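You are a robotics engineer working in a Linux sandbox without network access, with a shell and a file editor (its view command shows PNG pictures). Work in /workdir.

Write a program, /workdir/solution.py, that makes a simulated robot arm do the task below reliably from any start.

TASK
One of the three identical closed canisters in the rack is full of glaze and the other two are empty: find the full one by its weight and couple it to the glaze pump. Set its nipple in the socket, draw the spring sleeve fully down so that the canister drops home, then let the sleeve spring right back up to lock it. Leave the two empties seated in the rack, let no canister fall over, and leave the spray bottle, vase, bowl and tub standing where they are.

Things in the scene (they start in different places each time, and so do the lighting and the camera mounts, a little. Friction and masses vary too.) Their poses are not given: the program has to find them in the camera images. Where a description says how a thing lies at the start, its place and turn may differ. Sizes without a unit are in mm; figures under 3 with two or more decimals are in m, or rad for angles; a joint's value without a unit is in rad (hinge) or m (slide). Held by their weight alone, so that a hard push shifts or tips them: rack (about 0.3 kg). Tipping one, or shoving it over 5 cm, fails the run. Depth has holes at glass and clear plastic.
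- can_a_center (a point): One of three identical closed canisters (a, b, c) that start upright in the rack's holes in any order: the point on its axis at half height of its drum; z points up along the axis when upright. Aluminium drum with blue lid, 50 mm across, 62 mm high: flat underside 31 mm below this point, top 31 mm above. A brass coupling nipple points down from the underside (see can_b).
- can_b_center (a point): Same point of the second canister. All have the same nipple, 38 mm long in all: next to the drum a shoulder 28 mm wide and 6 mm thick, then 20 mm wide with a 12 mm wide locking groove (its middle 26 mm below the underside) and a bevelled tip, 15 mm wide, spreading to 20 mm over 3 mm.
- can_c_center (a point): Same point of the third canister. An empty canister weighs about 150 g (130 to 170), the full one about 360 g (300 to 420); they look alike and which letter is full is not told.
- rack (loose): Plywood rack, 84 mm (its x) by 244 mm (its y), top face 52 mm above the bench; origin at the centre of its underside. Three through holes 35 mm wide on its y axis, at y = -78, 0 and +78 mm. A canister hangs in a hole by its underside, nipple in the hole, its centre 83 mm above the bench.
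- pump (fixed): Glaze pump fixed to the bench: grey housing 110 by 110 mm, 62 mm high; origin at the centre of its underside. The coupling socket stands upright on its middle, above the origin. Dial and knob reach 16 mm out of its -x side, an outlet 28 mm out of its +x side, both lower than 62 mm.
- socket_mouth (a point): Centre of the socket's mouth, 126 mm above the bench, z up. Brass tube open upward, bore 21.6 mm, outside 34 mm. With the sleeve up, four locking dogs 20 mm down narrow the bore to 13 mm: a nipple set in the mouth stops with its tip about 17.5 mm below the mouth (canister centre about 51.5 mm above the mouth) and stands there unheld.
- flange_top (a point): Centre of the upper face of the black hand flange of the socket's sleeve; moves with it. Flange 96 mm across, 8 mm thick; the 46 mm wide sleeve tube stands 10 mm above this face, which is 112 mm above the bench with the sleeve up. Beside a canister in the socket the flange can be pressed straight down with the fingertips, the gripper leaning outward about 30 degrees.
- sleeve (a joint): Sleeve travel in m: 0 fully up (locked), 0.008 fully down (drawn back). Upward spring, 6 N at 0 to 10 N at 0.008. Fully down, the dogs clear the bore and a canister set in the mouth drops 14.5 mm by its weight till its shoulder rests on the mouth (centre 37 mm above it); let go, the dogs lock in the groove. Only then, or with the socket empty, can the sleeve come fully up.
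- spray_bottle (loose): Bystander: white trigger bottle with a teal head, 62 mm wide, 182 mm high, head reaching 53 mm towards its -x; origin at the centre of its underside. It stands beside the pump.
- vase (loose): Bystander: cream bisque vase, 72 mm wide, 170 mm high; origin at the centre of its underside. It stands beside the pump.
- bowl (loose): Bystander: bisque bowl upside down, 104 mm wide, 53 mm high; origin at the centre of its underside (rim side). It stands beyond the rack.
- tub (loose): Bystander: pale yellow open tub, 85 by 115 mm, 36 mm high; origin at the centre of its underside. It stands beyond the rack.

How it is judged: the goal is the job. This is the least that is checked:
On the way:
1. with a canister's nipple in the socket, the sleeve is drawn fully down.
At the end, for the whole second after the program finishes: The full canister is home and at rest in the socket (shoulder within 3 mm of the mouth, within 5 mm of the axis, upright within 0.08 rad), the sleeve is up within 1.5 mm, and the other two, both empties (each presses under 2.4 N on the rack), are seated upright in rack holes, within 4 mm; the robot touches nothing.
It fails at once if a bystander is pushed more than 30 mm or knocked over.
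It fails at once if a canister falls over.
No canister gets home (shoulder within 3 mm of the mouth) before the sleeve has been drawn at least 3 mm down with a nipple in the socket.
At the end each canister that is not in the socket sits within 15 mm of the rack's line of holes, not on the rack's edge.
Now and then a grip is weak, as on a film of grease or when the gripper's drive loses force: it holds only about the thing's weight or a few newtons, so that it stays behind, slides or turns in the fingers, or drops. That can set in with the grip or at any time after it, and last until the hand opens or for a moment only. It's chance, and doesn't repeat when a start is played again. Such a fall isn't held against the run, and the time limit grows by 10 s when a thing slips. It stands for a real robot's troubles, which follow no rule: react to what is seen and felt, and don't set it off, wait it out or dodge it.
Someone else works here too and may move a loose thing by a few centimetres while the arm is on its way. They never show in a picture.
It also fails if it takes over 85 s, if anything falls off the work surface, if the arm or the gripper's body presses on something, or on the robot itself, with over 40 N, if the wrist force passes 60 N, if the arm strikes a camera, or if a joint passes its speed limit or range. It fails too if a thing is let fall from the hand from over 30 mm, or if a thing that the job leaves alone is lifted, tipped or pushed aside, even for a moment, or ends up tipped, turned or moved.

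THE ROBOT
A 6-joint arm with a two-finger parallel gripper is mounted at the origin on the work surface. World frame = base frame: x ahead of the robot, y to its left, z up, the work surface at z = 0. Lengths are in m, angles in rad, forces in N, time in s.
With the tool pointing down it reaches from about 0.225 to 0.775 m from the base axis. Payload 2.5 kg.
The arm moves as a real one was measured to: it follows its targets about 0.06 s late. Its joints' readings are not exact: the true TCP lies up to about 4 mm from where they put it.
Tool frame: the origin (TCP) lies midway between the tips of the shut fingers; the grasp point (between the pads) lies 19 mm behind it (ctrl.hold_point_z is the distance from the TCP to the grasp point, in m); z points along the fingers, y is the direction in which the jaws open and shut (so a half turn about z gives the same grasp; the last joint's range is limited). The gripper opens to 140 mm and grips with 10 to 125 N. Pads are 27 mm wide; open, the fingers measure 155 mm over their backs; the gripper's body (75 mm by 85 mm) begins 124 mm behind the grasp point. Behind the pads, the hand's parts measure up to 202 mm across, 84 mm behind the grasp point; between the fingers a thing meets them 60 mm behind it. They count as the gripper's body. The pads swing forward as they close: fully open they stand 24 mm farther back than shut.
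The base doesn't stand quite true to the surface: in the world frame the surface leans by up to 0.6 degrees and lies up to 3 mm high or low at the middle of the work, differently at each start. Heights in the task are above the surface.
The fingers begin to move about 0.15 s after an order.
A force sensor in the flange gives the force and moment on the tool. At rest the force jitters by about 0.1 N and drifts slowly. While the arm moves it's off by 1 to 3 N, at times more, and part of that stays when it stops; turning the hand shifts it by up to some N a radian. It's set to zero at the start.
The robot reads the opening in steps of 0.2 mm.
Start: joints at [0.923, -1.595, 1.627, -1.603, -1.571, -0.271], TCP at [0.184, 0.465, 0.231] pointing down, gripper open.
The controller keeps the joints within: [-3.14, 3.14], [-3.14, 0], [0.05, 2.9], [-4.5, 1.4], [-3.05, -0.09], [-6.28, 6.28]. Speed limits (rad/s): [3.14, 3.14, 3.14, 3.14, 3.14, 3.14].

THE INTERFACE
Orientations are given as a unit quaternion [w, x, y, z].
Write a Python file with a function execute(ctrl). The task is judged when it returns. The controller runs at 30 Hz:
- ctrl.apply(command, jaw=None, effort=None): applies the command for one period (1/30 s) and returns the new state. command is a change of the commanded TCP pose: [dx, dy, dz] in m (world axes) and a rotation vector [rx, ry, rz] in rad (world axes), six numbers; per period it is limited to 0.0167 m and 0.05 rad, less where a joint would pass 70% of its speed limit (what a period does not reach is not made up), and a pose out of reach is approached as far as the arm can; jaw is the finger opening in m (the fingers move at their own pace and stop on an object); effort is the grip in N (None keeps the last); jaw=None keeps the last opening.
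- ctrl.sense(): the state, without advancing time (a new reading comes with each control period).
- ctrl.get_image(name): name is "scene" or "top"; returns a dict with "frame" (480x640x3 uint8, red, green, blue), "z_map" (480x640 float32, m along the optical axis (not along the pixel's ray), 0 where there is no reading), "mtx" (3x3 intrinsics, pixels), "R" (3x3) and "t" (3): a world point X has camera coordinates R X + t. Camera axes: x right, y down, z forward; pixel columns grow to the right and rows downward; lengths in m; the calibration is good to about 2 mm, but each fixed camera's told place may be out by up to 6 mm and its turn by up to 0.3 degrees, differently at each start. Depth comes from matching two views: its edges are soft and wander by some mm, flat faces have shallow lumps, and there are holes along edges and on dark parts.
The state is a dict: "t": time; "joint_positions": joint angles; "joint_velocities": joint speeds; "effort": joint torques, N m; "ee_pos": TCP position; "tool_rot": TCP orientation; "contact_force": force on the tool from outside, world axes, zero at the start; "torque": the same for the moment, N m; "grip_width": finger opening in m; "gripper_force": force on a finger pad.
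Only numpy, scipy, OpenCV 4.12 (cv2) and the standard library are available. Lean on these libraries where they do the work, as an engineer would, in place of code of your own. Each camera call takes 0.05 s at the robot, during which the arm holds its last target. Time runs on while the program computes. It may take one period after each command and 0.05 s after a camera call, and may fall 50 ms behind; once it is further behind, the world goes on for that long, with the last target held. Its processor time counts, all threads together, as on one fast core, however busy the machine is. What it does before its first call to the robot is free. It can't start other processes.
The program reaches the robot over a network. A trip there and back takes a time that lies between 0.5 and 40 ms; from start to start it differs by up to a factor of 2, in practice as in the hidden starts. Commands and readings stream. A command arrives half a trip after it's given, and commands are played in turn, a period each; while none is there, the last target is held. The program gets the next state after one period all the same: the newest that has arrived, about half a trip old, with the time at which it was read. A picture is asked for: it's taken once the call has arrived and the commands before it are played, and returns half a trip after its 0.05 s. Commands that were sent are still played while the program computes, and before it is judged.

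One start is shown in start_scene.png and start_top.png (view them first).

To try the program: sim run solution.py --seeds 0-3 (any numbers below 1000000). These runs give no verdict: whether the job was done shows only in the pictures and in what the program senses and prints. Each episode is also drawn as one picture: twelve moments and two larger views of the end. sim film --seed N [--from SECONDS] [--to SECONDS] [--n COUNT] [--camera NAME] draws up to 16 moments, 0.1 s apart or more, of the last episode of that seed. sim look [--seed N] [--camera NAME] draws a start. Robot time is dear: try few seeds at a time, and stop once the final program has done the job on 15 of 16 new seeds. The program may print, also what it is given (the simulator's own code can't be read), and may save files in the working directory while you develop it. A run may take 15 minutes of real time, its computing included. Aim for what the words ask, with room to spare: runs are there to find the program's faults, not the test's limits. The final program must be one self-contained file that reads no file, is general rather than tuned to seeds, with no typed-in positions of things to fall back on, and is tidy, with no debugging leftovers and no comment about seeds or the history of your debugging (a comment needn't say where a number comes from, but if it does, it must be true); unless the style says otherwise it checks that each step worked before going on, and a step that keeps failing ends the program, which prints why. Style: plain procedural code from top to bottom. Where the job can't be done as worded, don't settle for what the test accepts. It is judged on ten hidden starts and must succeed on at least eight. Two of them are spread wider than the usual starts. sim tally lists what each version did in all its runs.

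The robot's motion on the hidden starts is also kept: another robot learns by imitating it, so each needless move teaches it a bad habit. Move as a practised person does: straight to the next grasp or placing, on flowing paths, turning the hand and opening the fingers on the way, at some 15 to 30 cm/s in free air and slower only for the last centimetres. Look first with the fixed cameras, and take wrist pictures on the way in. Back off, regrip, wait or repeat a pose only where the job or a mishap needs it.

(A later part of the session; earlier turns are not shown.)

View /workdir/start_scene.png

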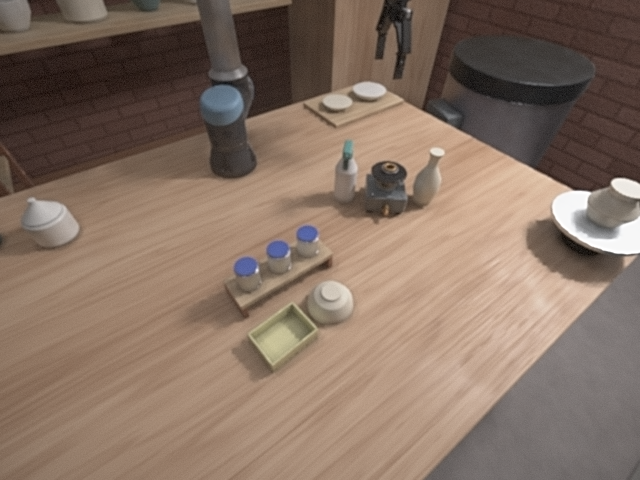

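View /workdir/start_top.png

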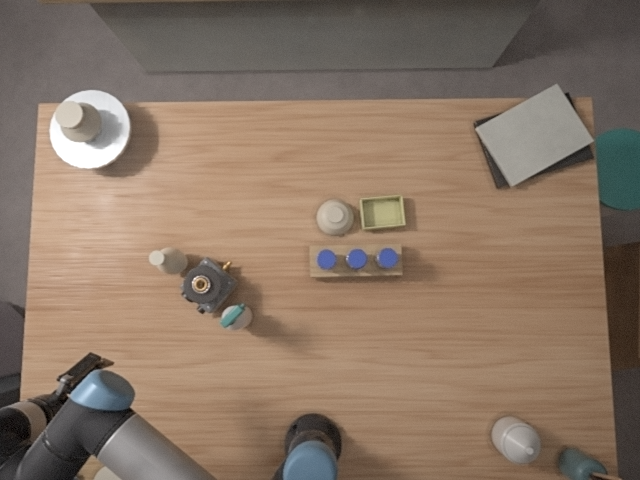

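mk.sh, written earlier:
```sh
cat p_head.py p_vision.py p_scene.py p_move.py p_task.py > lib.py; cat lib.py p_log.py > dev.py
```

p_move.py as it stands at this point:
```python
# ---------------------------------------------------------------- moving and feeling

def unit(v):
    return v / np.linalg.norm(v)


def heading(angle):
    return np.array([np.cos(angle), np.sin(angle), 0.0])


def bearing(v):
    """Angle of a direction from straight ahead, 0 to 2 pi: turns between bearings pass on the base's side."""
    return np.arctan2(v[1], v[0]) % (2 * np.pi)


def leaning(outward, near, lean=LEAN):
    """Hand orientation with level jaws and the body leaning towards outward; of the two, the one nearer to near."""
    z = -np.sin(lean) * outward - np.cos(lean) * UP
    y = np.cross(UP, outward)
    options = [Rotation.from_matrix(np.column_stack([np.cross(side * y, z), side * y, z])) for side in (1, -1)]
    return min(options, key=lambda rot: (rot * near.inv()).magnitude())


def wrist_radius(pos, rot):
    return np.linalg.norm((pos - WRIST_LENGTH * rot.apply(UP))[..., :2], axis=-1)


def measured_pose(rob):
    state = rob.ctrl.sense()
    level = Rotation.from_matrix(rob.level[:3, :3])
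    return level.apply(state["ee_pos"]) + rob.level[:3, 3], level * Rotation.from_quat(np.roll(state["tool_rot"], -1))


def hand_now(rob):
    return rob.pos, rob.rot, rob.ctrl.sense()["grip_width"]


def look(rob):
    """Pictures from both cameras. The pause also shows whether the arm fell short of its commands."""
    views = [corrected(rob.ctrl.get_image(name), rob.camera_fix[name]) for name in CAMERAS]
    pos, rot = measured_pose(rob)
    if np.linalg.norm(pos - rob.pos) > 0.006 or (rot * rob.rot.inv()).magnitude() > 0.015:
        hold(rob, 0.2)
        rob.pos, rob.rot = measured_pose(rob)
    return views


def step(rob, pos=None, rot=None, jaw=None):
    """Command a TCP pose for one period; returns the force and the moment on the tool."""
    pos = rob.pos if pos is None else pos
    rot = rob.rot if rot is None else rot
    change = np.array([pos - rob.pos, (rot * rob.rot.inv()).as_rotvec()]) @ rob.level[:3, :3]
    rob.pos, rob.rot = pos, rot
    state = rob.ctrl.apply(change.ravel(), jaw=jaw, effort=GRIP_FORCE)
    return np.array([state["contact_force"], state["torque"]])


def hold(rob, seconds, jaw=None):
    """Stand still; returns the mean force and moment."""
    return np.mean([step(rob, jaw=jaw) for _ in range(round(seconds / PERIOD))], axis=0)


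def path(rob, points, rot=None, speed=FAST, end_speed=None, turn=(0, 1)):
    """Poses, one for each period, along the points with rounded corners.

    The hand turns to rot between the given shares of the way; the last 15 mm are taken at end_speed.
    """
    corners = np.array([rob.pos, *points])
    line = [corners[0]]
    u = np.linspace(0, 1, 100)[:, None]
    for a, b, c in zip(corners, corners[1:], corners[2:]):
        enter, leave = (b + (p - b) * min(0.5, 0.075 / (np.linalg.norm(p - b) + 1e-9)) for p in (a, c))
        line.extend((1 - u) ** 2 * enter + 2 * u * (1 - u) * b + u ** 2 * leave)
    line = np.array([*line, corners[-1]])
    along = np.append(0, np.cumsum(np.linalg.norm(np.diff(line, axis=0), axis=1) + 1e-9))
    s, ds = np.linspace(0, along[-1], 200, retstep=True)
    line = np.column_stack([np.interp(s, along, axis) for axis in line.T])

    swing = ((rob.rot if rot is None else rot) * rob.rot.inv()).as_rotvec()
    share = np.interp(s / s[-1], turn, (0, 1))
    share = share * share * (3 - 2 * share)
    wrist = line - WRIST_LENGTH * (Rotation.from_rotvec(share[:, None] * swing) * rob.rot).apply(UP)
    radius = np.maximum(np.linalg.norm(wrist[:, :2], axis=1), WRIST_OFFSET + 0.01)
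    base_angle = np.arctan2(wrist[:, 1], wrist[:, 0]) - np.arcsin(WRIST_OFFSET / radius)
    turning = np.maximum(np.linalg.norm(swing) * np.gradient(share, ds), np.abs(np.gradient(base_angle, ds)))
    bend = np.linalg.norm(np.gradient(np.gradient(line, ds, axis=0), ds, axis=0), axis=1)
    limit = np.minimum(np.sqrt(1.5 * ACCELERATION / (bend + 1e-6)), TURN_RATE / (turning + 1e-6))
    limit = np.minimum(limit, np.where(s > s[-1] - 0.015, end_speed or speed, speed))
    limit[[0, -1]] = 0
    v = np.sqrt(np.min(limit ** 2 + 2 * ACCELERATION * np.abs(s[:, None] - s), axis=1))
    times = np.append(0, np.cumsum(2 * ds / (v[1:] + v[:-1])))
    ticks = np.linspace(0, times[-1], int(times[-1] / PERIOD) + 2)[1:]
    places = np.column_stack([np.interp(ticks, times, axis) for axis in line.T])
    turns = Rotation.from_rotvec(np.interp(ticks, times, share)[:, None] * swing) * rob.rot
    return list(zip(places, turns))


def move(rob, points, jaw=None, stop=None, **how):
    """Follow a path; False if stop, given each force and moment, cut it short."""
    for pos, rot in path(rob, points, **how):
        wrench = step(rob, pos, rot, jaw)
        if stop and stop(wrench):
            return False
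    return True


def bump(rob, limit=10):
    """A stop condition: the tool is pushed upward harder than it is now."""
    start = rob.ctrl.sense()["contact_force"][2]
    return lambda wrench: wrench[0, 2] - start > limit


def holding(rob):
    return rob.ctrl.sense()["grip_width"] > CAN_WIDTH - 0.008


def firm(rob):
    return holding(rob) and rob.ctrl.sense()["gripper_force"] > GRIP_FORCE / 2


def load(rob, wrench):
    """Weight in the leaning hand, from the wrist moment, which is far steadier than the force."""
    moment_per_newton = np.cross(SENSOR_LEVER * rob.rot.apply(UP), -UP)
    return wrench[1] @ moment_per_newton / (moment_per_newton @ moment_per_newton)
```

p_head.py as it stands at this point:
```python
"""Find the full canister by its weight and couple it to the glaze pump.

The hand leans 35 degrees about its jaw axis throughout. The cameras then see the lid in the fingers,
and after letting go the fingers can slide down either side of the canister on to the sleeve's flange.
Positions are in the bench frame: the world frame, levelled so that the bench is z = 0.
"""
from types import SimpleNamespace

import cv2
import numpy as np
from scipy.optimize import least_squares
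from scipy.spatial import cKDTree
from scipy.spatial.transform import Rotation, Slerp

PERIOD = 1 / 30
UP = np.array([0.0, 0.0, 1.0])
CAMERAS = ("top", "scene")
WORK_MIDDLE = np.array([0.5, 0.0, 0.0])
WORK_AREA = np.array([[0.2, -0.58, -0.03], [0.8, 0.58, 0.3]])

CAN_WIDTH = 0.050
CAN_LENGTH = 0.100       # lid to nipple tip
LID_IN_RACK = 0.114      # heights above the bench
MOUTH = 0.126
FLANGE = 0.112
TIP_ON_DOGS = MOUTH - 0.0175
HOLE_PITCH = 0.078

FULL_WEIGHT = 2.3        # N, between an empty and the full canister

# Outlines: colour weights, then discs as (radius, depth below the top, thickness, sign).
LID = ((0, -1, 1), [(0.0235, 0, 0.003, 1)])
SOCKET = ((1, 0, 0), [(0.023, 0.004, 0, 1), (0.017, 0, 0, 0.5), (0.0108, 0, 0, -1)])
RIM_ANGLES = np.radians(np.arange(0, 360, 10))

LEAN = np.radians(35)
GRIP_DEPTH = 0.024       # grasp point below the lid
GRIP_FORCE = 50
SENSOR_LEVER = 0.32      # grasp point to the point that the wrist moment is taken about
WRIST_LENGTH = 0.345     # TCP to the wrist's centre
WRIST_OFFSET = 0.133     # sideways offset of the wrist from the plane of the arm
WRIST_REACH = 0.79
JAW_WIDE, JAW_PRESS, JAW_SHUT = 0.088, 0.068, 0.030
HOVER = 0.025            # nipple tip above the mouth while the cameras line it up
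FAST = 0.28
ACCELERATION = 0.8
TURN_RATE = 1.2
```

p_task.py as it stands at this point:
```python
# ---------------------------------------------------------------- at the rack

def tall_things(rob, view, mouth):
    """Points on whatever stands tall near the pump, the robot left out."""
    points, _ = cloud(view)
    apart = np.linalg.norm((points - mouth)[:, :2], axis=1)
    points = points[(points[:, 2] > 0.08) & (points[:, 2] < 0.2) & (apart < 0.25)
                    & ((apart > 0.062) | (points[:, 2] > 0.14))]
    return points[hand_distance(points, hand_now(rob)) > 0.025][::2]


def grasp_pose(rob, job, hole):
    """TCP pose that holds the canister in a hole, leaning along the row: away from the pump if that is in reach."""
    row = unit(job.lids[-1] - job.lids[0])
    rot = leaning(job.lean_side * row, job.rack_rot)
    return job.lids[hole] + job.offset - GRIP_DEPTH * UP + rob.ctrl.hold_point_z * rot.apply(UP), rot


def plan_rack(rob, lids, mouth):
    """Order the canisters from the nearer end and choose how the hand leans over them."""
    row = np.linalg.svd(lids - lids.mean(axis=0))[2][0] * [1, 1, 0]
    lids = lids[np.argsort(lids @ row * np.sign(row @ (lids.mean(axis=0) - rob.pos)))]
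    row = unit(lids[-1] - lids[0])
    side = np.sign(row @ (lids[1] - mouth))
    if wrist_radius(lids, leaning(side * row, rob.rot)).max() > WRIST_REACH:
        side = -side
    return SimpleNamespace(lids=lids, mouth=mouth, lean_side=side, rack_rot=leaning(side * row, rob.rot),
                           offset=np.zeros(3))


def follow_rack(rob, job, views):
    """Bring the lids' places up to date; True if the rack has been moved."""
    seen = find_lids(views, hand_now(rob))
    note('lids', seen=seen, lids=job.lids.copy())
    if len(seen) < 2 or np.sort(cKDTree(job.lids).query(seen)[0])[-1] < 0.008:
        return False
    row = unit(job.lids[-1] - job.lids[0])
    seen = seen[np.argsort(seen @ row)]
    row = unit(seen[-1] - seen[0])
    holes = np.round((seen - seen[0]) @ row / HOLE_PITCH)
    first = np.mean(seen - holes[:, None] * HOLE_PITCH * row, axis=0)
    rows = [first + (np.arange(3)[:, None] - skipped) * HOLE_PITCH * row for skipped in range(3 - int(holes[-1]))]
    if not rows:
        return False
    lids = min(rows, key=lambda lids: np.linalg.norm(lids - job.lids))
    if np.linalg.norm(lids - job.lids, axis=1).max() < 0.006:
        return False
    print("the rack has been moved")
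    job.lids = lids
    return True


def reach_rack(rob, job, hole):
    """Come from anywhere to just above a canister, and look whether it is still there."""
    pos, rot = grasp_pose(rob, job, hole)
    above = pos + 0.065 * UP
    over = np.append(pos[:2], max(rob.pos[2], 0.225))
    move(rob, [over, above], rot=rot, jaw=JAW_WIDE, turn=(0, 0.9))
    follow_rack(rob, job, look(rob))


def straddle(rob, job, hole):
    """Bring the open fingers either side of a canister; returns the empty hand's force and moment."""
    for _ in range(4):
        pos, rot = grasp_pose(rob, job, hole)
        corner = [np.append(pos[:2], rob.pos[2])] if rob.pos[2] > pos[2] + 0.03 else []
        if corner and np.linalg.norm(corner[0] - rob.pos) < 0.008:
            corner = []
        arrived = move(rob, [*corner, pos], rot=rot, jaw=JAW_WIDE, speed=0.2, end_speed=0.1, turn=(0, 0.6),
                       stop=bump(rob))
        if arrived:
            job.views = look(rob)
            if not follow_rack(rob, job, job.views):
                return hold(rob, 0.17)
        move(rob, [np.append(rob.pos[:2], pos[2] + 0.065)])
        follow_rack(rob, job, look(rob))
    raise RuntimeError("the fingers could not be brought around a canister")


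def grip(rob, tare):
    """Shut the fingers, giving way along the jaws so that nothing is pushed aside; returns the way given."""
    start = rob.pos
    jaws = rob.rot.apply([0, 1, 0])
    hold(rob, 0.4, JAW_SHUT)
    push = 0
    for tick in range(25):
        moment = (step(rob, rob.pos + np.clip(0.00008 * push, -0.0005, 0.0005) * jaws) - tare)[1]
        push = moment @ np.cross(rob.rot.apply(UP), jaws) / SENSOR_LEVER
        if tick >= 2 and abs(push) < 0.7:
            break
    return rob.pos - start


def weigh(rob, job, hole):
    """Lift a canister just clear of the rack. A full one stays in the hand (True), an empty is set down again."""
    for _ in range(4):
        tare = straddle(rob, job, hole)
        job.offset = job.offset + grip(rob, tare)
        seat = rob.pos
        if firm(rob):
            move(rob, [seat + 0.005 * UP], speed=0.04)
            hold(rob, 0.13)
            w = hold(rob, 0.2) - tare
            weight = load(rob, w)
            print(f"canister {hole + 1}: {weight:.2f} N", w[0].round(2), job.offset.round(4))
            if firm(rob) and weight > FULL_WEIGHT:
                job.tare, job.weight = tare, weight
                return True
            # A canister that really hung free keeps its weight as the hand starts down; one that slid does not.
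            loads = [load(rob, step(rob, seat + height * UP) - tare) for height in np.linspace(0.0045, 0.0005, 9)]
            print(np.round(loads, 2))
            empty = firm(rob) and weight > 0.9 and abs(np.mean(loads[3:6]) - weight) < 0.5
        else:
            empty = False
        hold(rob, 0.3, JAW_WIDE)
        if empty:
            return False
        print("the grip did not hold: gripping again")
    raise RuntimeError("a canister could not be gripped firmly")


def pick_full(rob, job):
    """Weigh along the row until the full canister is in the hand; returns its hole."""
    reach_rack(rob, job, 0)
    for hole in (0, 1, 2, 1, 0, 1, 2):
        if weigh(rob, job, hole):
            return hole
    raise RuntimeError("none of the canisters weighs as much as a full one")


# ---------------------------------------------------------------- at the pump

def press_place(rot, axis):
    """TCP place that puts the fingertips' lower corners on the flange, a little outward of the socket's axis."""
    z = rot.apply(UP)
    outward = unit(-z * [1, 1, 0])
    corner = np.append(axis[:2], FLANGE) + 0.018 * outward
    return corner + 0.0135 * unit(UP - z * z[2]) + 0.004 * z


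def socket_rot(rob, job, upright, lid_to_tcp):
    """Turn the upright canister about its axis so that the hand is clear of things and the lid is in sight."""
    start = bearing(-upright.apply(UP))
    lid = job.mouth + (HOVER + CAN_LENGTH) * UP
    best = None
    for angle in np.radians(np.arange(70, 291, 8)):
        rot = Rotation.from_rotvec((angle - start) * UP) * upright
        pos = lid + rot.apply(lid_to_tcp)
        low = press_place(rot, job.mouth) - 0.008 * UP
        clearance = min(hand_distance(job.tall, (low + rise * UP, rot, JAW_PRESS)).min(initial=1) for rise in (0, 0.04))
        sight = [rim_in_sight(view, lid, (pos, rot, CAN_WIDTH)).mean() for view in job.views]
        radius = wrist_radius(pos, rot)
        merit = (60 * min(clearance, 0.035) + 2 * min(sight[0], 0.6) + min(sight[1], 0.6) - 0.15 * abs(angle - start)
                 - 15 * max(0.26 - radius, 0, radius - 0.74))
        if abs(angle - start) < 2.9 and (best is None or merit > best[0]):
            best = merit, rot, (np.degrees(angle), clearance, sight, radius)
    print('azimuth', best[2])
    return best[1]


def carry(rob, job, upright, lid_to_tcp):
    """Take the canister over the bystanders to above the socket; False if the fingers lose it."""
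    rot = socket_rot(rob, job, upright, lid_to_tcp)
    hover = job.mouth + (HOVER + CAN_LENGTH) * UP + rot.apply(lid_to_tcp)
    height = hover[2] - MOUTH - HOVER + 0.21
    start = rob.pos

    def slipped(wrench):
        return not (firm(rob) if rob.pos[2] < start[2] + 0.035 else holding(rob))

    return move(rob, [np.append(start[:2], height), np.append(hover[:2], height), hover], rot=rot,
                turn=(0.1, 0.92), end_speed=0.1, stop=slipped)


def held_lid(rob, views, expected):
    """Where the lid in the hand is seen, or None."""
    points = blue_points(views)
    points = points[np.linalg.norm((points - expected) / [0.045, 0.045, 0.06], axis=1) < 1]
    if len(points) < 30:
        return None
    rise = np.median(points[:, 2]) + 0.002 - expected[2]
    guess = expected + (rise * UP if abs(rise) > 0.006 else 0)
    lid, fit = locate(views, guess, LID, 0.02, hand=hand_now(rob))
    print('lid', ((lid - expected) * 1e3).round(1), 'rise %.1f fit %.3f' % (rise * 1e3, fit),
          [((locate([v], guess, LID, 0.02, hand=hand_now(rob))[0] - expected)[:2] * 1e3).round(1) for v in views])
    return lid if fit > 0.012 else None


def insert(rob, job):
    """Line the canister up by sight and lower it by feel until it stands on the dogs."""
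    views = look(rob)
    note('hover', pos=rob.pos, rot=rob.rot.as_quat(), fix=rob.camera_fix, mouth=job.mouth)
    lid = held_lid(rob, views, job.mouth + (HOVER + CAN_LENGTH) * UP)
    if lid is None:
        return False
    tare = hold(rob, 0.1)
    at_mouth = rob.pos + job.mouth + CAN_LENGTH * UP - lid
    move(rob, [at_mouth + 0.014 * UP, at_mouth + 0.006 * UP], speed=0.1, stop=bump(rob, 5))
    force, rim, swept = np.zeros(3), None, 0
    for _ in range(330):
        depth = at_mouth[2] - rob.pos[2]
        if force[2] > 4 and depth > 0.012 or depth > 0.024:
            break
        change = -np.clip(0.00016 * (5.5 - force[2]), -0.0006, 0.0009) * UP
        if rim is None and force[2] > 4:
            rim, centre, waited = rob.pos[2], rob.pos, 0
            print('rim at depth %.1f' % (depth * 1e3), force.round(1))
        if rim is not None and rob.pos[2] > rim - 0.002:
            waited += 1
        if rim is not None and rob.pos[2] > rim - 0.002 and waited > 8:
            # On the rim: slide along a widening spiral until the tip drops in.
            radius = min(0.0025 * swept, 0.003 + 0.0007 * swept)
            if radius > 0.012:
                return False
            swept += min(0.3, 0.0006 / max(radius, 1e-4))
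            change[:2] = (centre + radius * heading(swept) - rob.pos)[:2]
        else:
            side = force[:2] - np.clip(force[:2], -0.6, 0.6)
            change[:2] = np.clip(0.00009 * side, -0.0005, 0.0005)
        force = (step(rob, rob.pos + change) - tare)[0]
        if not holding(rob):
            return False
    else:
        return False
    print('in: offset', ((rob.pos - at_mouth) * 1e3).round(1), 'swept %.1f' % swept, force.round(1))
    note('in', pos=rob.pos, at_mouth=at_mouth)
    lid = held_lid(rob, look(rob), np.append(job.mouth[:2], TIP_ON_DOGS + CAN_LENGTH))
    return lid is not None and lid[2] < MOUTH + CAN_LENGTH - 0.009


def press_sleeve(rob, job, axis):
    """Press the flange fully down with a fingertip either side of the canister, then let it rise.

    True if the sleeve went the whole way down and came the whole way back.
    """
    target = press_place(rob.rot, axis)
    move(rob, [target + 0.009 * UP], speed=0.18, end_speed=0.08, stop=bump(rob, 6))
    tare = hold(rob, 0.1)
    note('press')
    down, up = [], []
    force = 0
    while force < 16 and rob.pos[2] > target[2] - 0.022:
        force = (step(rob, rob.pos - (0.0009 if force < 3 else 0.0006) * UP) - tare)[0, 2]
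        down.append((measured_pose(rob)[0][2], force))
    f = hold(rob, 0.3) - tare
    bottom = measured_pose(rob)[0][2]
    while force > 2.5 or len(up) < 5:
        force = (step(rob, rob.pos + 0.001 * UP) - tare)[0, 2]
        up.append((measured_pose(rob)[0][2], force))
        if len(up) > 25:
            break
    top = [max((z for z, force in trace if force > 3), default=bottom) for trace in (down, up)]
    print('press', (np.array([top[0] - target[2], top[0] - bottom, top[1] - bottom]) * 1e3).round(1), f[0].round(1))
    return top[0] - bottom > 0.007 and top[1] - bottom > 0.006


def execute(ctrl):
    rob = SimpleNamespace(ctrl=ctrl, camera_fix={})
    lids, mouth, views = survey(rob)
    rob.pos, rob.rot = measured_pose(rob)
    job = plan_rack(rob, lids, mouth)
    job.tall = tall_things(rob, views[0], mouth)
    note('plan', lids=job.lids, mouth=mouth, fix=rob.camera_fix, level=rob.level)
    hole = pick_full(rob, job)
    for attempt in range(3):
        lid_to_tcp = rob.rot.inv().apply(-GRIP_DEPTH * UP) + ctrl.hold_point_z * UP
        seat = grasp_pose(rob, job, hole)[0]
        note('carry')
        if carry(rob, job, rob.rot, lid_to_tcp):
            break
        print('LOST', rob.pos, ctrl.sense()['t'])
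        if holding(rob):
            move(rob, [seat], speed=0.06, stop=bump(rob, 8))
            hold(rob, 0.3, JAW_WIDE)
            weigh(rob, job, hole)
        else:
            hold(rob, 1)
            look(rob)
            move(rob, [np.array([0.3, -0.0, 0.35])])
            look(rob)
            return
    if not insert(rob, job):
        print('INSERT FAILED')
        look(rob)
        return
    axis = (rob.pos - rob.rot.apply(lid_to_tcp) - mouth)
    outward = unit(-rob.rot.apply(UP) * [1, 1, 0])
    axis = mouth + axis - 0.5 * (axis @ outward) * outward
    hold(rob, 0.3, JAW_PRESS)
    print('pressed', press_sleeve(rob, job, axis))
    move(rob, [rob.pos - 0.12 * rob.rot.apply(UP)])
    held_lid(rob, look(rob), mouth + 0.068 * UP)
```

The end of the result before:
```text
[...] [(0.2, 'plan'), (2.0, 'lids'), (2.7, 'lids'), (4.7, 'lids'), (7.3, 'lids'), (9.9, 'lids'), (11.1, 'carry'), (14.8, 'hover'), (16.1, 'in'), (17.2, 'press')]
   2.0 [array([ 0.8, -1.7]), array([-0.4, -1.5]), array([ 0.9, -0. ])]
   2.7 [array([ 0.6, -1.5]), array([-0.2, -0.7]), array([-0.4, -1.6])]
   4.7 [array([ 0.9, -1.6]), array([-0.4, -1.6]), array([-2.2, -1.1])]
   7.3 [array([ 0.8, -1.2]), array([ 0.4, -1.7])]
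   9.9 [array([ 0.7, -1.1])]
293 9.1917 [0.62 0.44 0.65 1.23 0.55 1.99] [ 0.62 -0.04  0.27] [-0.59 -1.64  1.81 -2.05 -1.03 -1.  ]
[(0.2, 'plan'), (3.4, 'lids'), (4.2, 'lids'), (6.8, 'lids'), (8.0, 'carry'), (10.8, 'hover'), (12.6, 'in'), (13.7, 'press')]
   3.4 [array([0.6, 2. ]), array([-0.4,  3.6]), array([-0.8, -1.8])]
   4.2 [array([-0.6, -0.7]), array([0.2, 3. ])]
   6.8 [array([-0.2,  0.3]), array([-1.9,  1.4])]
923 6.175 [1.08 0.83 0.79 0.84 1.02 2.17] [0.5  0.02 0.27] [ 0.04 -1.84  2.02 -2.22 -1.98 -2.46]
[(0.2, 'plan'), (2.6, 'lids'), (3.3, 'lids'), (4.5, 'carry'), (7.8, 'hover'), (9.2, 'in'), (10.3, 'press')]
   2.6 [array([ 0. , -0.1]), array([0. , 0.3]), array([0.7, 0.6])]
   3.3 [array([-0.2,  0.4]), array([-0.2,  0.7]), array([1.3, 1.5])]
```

```bash
cd /workdir; cat > ed.py <<'E'
def rep(f,a,b):
    s=open(f).read(); assert s.count(a)==1,(f,a,s.count(a)); open(f,'w').write(s.replace(a,b))
def between(f,a,b,new):
    s=open(f).read(); i=s.index(a); j=s.index(b,i) if b else len(s); open(f,'w').write(s[:i]+new+s[j:])
E
python3 - <<'E'
from ed import *
rep('p_move.py','''    turning = np.maximum(np.linalg.norm(swing) * np.gradient(share, ds), np.abs(np.gradient(base_angle, ds)))
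''','''    hand_turn = np.gradient(share, ds)[:, None] * swing
    base_turn = np.gradient(base_angle, ds)[:, None] * UP
    turning = np.linalg.norm([hand_turn, base_turn, hand_turn - base_turn], axis=2).max(axis=0)
''')
rep('p_head.py','TURN_RATE = 1.2','TURN_RATE = 1.35')
between('p_move.py','def look(','def step(','''def look(rob):
    return [corrected(rob.ctrl.get_image(name), rob.camera_fix[name]) for name in CAMERAS]


def arrive_and_look(rob):
    """Pictures at the end of a long move; first makes up any way that the controller's speed limits cut off."""
    views = look(rob)
    pos, rot = measured_pose(rob)
    if np.linalg.norm(pos - rob.pos) < 0.005 and (rot * rob.rot.inv()).magnitude() < 0.01:
        return views
    print('SHORT', (pos - rob.pos) * 1e3, (rot * rob.rot.inv()).magnitude())
    goal, goal_rot = rob.pos, rob.rot
    hold(rob, 0.2)
    rob.pos, rob.rot = measured_pose(rob)
    move(rob, [goal], rot=goal_rot, speed=0.1)
    hold(rob, 0.1)
    return look(rob)


''')
rep('p_task.py','''turn=(0, 0.9))
    follow_rack(rob, job, look(rob))''','''turn=(0, 0.9))
    follow_rack(rob, job, arrive_and_look(rob))''')
rep('p_task.py','''    views = look(rob)
    note('hover\'''','''    views = arrive_and_look(rob)
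    note('hover\'''')
between('p_task.py','            # A canister that really','        else:\n            empty','''            empty = set_down(rob, tare, weight) and firm(rob) and weight > 0.9
''')
rep('p_task.py','def weigh(','''def set_down(rob, tare, weight):
    """Lower a weighed canister on to the rack. True if it had hung free: one that slid touches at once."""
    start = measured_pose(rob)[0][2]
    free = 0
    for _ in range(11):
        if load(rob, step(rob, rob.pos - 0.0005 * UP) - tare) < weight - 0.8:
            break
        free = start - measured_pose(rob)[0][2]
    print('free %.1f' % (free * 1e3))
    return free > 0.001


def weigh(''')
rep('p_task.py','''        change = -np.clip(0.00016 * (5.5 - force[2]), -0.0006, 0.0009) * UP
''','''        change = -np.clip(0.00016 * (5.5 - force[2]), -0.0006, 0.0009 if depth < 0.014 else 0.0004) * UP
''')
between('p_task.py','    while force < 16','    f = hold','''    touch = None
    while force < 13 and rob.pos[2] > target[2] - 0.022:
        near_stop = touch is not None and touch - rob.pos[2] > 0.0065
        force = (step(rob, rob.pos - (0.0003 if near_stop else 0.0009) * UP) - tare)[0, 2]
        down.append((measured_pose(rob)[0][2], force))
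        if touch is None and force > 3:
            touch = down[-1][0]
''')
E
sh mk.sh; sim run dev.py --seeds 4-11 | grep -v drawn
```

```text
seed 4: ran (18.28 s, 0.07 s of it while the program computed)
  peaks (forces smoothed over 0.04 s; joint_speed as a share of its limit): {'wrist_N': 18.01, 'joint_speed': 0.52}
  printed:
    canister 1: 1.45 N [ 0.59 -0.15 -1.73] [ 0.0001 -0.      0.    ]
    free 4.3
    canister 2: 3.88 N [ 0.08  0.03 -4.37] [ 0.0001 -0.      0.    ]
    azimuth (np.float64(150.0), np.float64(0.034941669816552924), [np.float64(0.6666666666666666), np.float64(1.0)], np.float64(0.45956932865726796))
    lid [-2.5  2.5  0. ] rise -1.4 fit 0.079 [array([-3.,  3.]), array([-1. ,  0.5])]
    rim at depth 1.9 [ 3.2 -0.3  4.1]
    in: offset [  2.4  -0.2 -16.6] swept 0.0 [-0.4 -0.4  5.1]
    lid [ 3.  -0.5  0. ] rise 0.2 fit 0.069 [array([3., 0.]), array([ 3.5, -1. ])]
    press [-0.3  8.   7.9] [-8.9  0.7 15.9]
    pressed True
    lid [ 1.5 -1.5  0. ] rise -0.8 fit 0.104 [array([ 2.5, -2. ]), array([ 0.5, -1. ])]
    LOG 783 t=17.0
seed 5: ran (14.05 s, 0.13 s of it while the program computed)
  peaks (forces smoothed over 0.04 s; joint_speed as a share of its limit): {'wrist_N': 19.45, 'joint_speed': 0.3}
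  printed:
    canister 1: 3.32 N [-0.27 -0.2  -3.54] [ 0.0001 -0.      0.    ]
    azimuth (np.float64(158.0), np.float64(0.03519324979770145), [np.float64(0.5555555555555556), np.float64(1.0)], np.float64(0.4458298484662567))
    lid [ 0.5 -0.5  0. ] rise 1.8 fit 0.116 [array([-1. ,  1.5]), array([ 1., -1.])]
    in: offset [ -0.2  -1.4 -18.3] swept 0.0 [-1.3 -0.2  4.7]
    lid [ 0. -2.  0.] rise 0.8 fit 0.106 [array([-1.,  0.]), array([ 0.5, -2.5])]
    press [-2.3  8.4  7.8] [-9.7  5.3 16.3]
    pressed True
    lid [-1.  -1.5  0. ] rise 0.7 fit 0.140 [array([-2. , -2.5]), array([-0.5, -1.5])]
    LOG 088 t=12.7
seed 6: ran (17.71 s, 0.15 s of it while the program computed)
  peaks (forces smoothed over 0.04 s; joint_speed as a share of its limit): {'wrist_N': 19.67, 'joint_speed': 0.51}
  printed:
    canister 1: 1.51 N [-0.37 -0.11 -2.03] [ 0. -0.  0.]
    free 4.2
    canister 2: 3.27 N [-0.04 -0.16 -3.36] [ 0. -0.  0.]
    azimuth (np.float64(174.0), np.float64(0.03547341008163304), [np.float64(0.6111111111111112), np.float64(0.8888888888888888)], np.float64(0.42954072433833485))
    lid [-4. -1.  0.] rise 0.8 fit 0.050 [array([-4., -1.]), array([-5. , -0.5])]
    in: offset [  0.   -0.  -16.3] swept 0.0 [-1.1 -0.8  4.6]
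    lid [0.5 1.5 0. ] rise 0.9 fit 0.042 [array([0.5, 1. ]), array([-1.,  3.])]
    press [-0.1  8.2  8.5] [-10.   -2.2  17.3]
    pressed True
    lid [ 2.5 -1.5  0. ] rise 0.2 fit 0.082 [array([ 3. , -1.5]), array([-1.,  2.])]
    LOG 455 t=16.3
seed 7: ran (13.26 s, 0.07 s of it while the program computed)
  peaks (forces smoothed over 0.04 s; joint_speed as a share of its limit): {'wrist_N': 19.06, 'joint_speed': 0.3}
  printed:
    canister 1: 3.57 N [-0.49 -0.25 -4.42] [-0.0001 -0.      0.    ]
    azimuth (np.float64(86.0), np.float64(0.034218645582664006), [np.float64(0.6111111111111112), np.float64(0.7777777777777778)], np.float64(0.43362433421689306))
    lid [1.  0.5 0. ] rise 0.3 fit 0.080 [array([ 1. , -0.5]), array([0.5, 1. ])]
    rim at depth 1.6 [ 2.8 -1.5  4.1]
    in: offset [  1.9  -1.  -16.8] swept 0.0 [-1.5  1.1  6.9]
    lid [ 1.5 -1.   0. ] rise 1.0 fit 0.073 [array([ 2. , -2.5]), array([0., 0.])]
    press [-1.3  8.1  8. ] [-4.9  6.  17.7]
    pressed True
    lid [ 0.5 -2.   0. ] rise 1.4 fit 0.122 [array([ 0.5, -3. ]), array([ 0.5, -1. ])]
    LOG 116 t=12.0
seed 8: ran (18.5 s, 0.14 s of it while the program computed)
  peaks (forces smoothed over 0.04 s; joint_speed as a share of its limit): {'wrist_N': 24.98, 'joint_speed': 0.37}
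  printed:
    canister 1: 1.53 N [ 0.27  0.12 -2.18] [ 0. -0.  0.]
    free 4.3
    canister 2: 3.57 N [ 0.06 -0.2  -3.7 ] [-0.0002  0.      0.    ]
    azimuth (np.float64(214.0), np.float64(0.040112356919264174), [np.float64(0.5555555555555556), np.float64(0.6111111111111112)], np.float64(0.33150889914705545))
    lid [ 1.  -6.5  0. ] rise -2.6 fit 0.054 [array([ 1. , -6.5]), array([  3.5, -13. ])]
    rim at depth -0.4 [ 0.5 -3.9  5.1]
    in: offset [  0.2  -1.6 -14.8] swept 0.0 [-2.  -2.   9.6]
    lid [1. 0. 0.] rise 1.0 fit 0.045 [array([1.5, 0.5]), array([ 0., -2.])]
    press [-0.5  8.4  7.8] [-13.   -6.7  20.5]
    pressed True
    lid [-0.5 -2.   0. ] rise -0.6 fit 0.094 [array([-0.5, -2.5]), array([-0.5, -1. ])]
    LOG 260 t=17.1
seed 9: ran (19.81 s, 0.12 s of it while the program computed)
  peaks (forces smoothed over 0.04 s; joint_speed as a share of its limit): {'wrist_N': 20.57, 'joint_speed': 0.5}
  printed:
    canister 1: 1.58 N [-0.2   0.02 -1.9 ] [0. 0. 0.]
    free 4.3
    canister 2: 1.62 N [ 0.27 -0.52 -1.63] [0.0001 0.     0.    ]
    free 4.3
    canister 3: 3.50 N [ 0.35 -0.73 -3.33] [0.0001 0.     0.    ]
    azimuth (np.float64(214.0), np.float64(0.035841371974735484), [np.float64(0.6666666666666666), np.float64(0.8888888888888888)], np.float64(0.39408121440132676))
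    lid [5. 6. 0.] rise -0.1 fit 0.085 [array([6. , 5.5]), array([4.5, 7. ])]
    rim at depth 1.3 [ 1.5 -3.1  4.6]
    in: offset [  0.8  -1.5 -16. ] swept 0.0 [-1.1  0.4  7.4]
    lid [-0.5  0.   0. ] rise 1.6 fit 0.093 [array([ 1.5, -2. ]), array([-1.,  2.])]
    press [-1.4  8.4  8. ] [-8.5  2.1 19. ]
    pressed True
    lid [-1. -1.  0.] rise 1.6 fit 0.117 [array([-1.5, -3. ]), array([-0.5, -0.5])]
    LOG 641 t=18.5
seed 10: ran (17.23 s, 0.05 s of it while the program computed)
  peaks (forces smoothed over 0.04 s; joint_speed as a share of its limit): {'wrist_N': 16.67, 'joint_speed': 0.23}
  printed:
    canister 1: 1.55 N [-0.08 -0.18 -2.09] [-0. -0.  0.]
    free 4.3
    canister 2: 3.55 N [-0.06 -0.38 -3.47] [-0. -0.  0.]
    azimuth (np.float64(150.0), np.float64(0.03696671325014945), [np.float64(0.5833333333333334), np.float64(0.9722222222222222)], np.float64(0.5612890862129484))
    lid [3.5 3.  0. ] rise 3.1 fit 0.075 [array([3.5, 3. ]), array([3.5, 3. ])]
    in: offset [  0.   -0.  -18.7] swept 0.0 [-0.8 -0.5  4.5]
    lid [ 1.5 -1.   0. ] rise 1.9 fit 0.068 [array([ 1.5, -2.5]), array([1., 0.])]
    press [0.7 8.  7.7] [-7.8  0.8 15.1]
    pressed True
    lid [ 0.5 -1.5  0. ] rise 1.9 fit 0.097 [array([ 1.5, -2.5]), array([-0.5,  0. ])]
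    LOG 816 t=15.9
seed 11: ran (20.5 s, 0.12 s of it while the program computed)
  peaks (forces smoothed over 0.04 s; joint_speed as a share of its limit): {'wrist_N': 20.22, 'joint_speed': 0.52}
  printed:
    canister 1: 1.88 N [ 0.74 -0.43 -2.08] [-0.  0.  0.]
    free 4.3
    canister 2: 3.55 N [ 0.37 -0.75 -3.6 ] [-0.0001  0.      0.    ]
    azimuth (np.float64(142.0), np.float64(0.037100408942373916), [np.float64(0.6944444444444444), np.float64(1.0)], np.float64(0.47648379416843273))
    lid [-2.  -2.5  0. ] rise -1.7 fit 0.095 [array([-2.5, -1. ]), array([-1. , -4.5])]
    rim at depth -0.7 [-1.1 -0.2  8. ]
    in: offset [  5.7  -1.6 -15.8] swept 6.0 [-1.9 -0.1  4.5]
    lid [ 5.5 -0.5  0. ] rise -1.8 fit 0.074 [array([ 5.5, -0.5]), array([ 5. , -0.5])]
    press [-3.9  8.1  7.7] [-9.   1.2 17.7]
    pressed True
    lid [-2.  -1.5  0. ] rise -1.6 fit 0.123 [array([-3., -2.]), array([-1., -1.])]
    LOG 993 t=19.1
8 run
```

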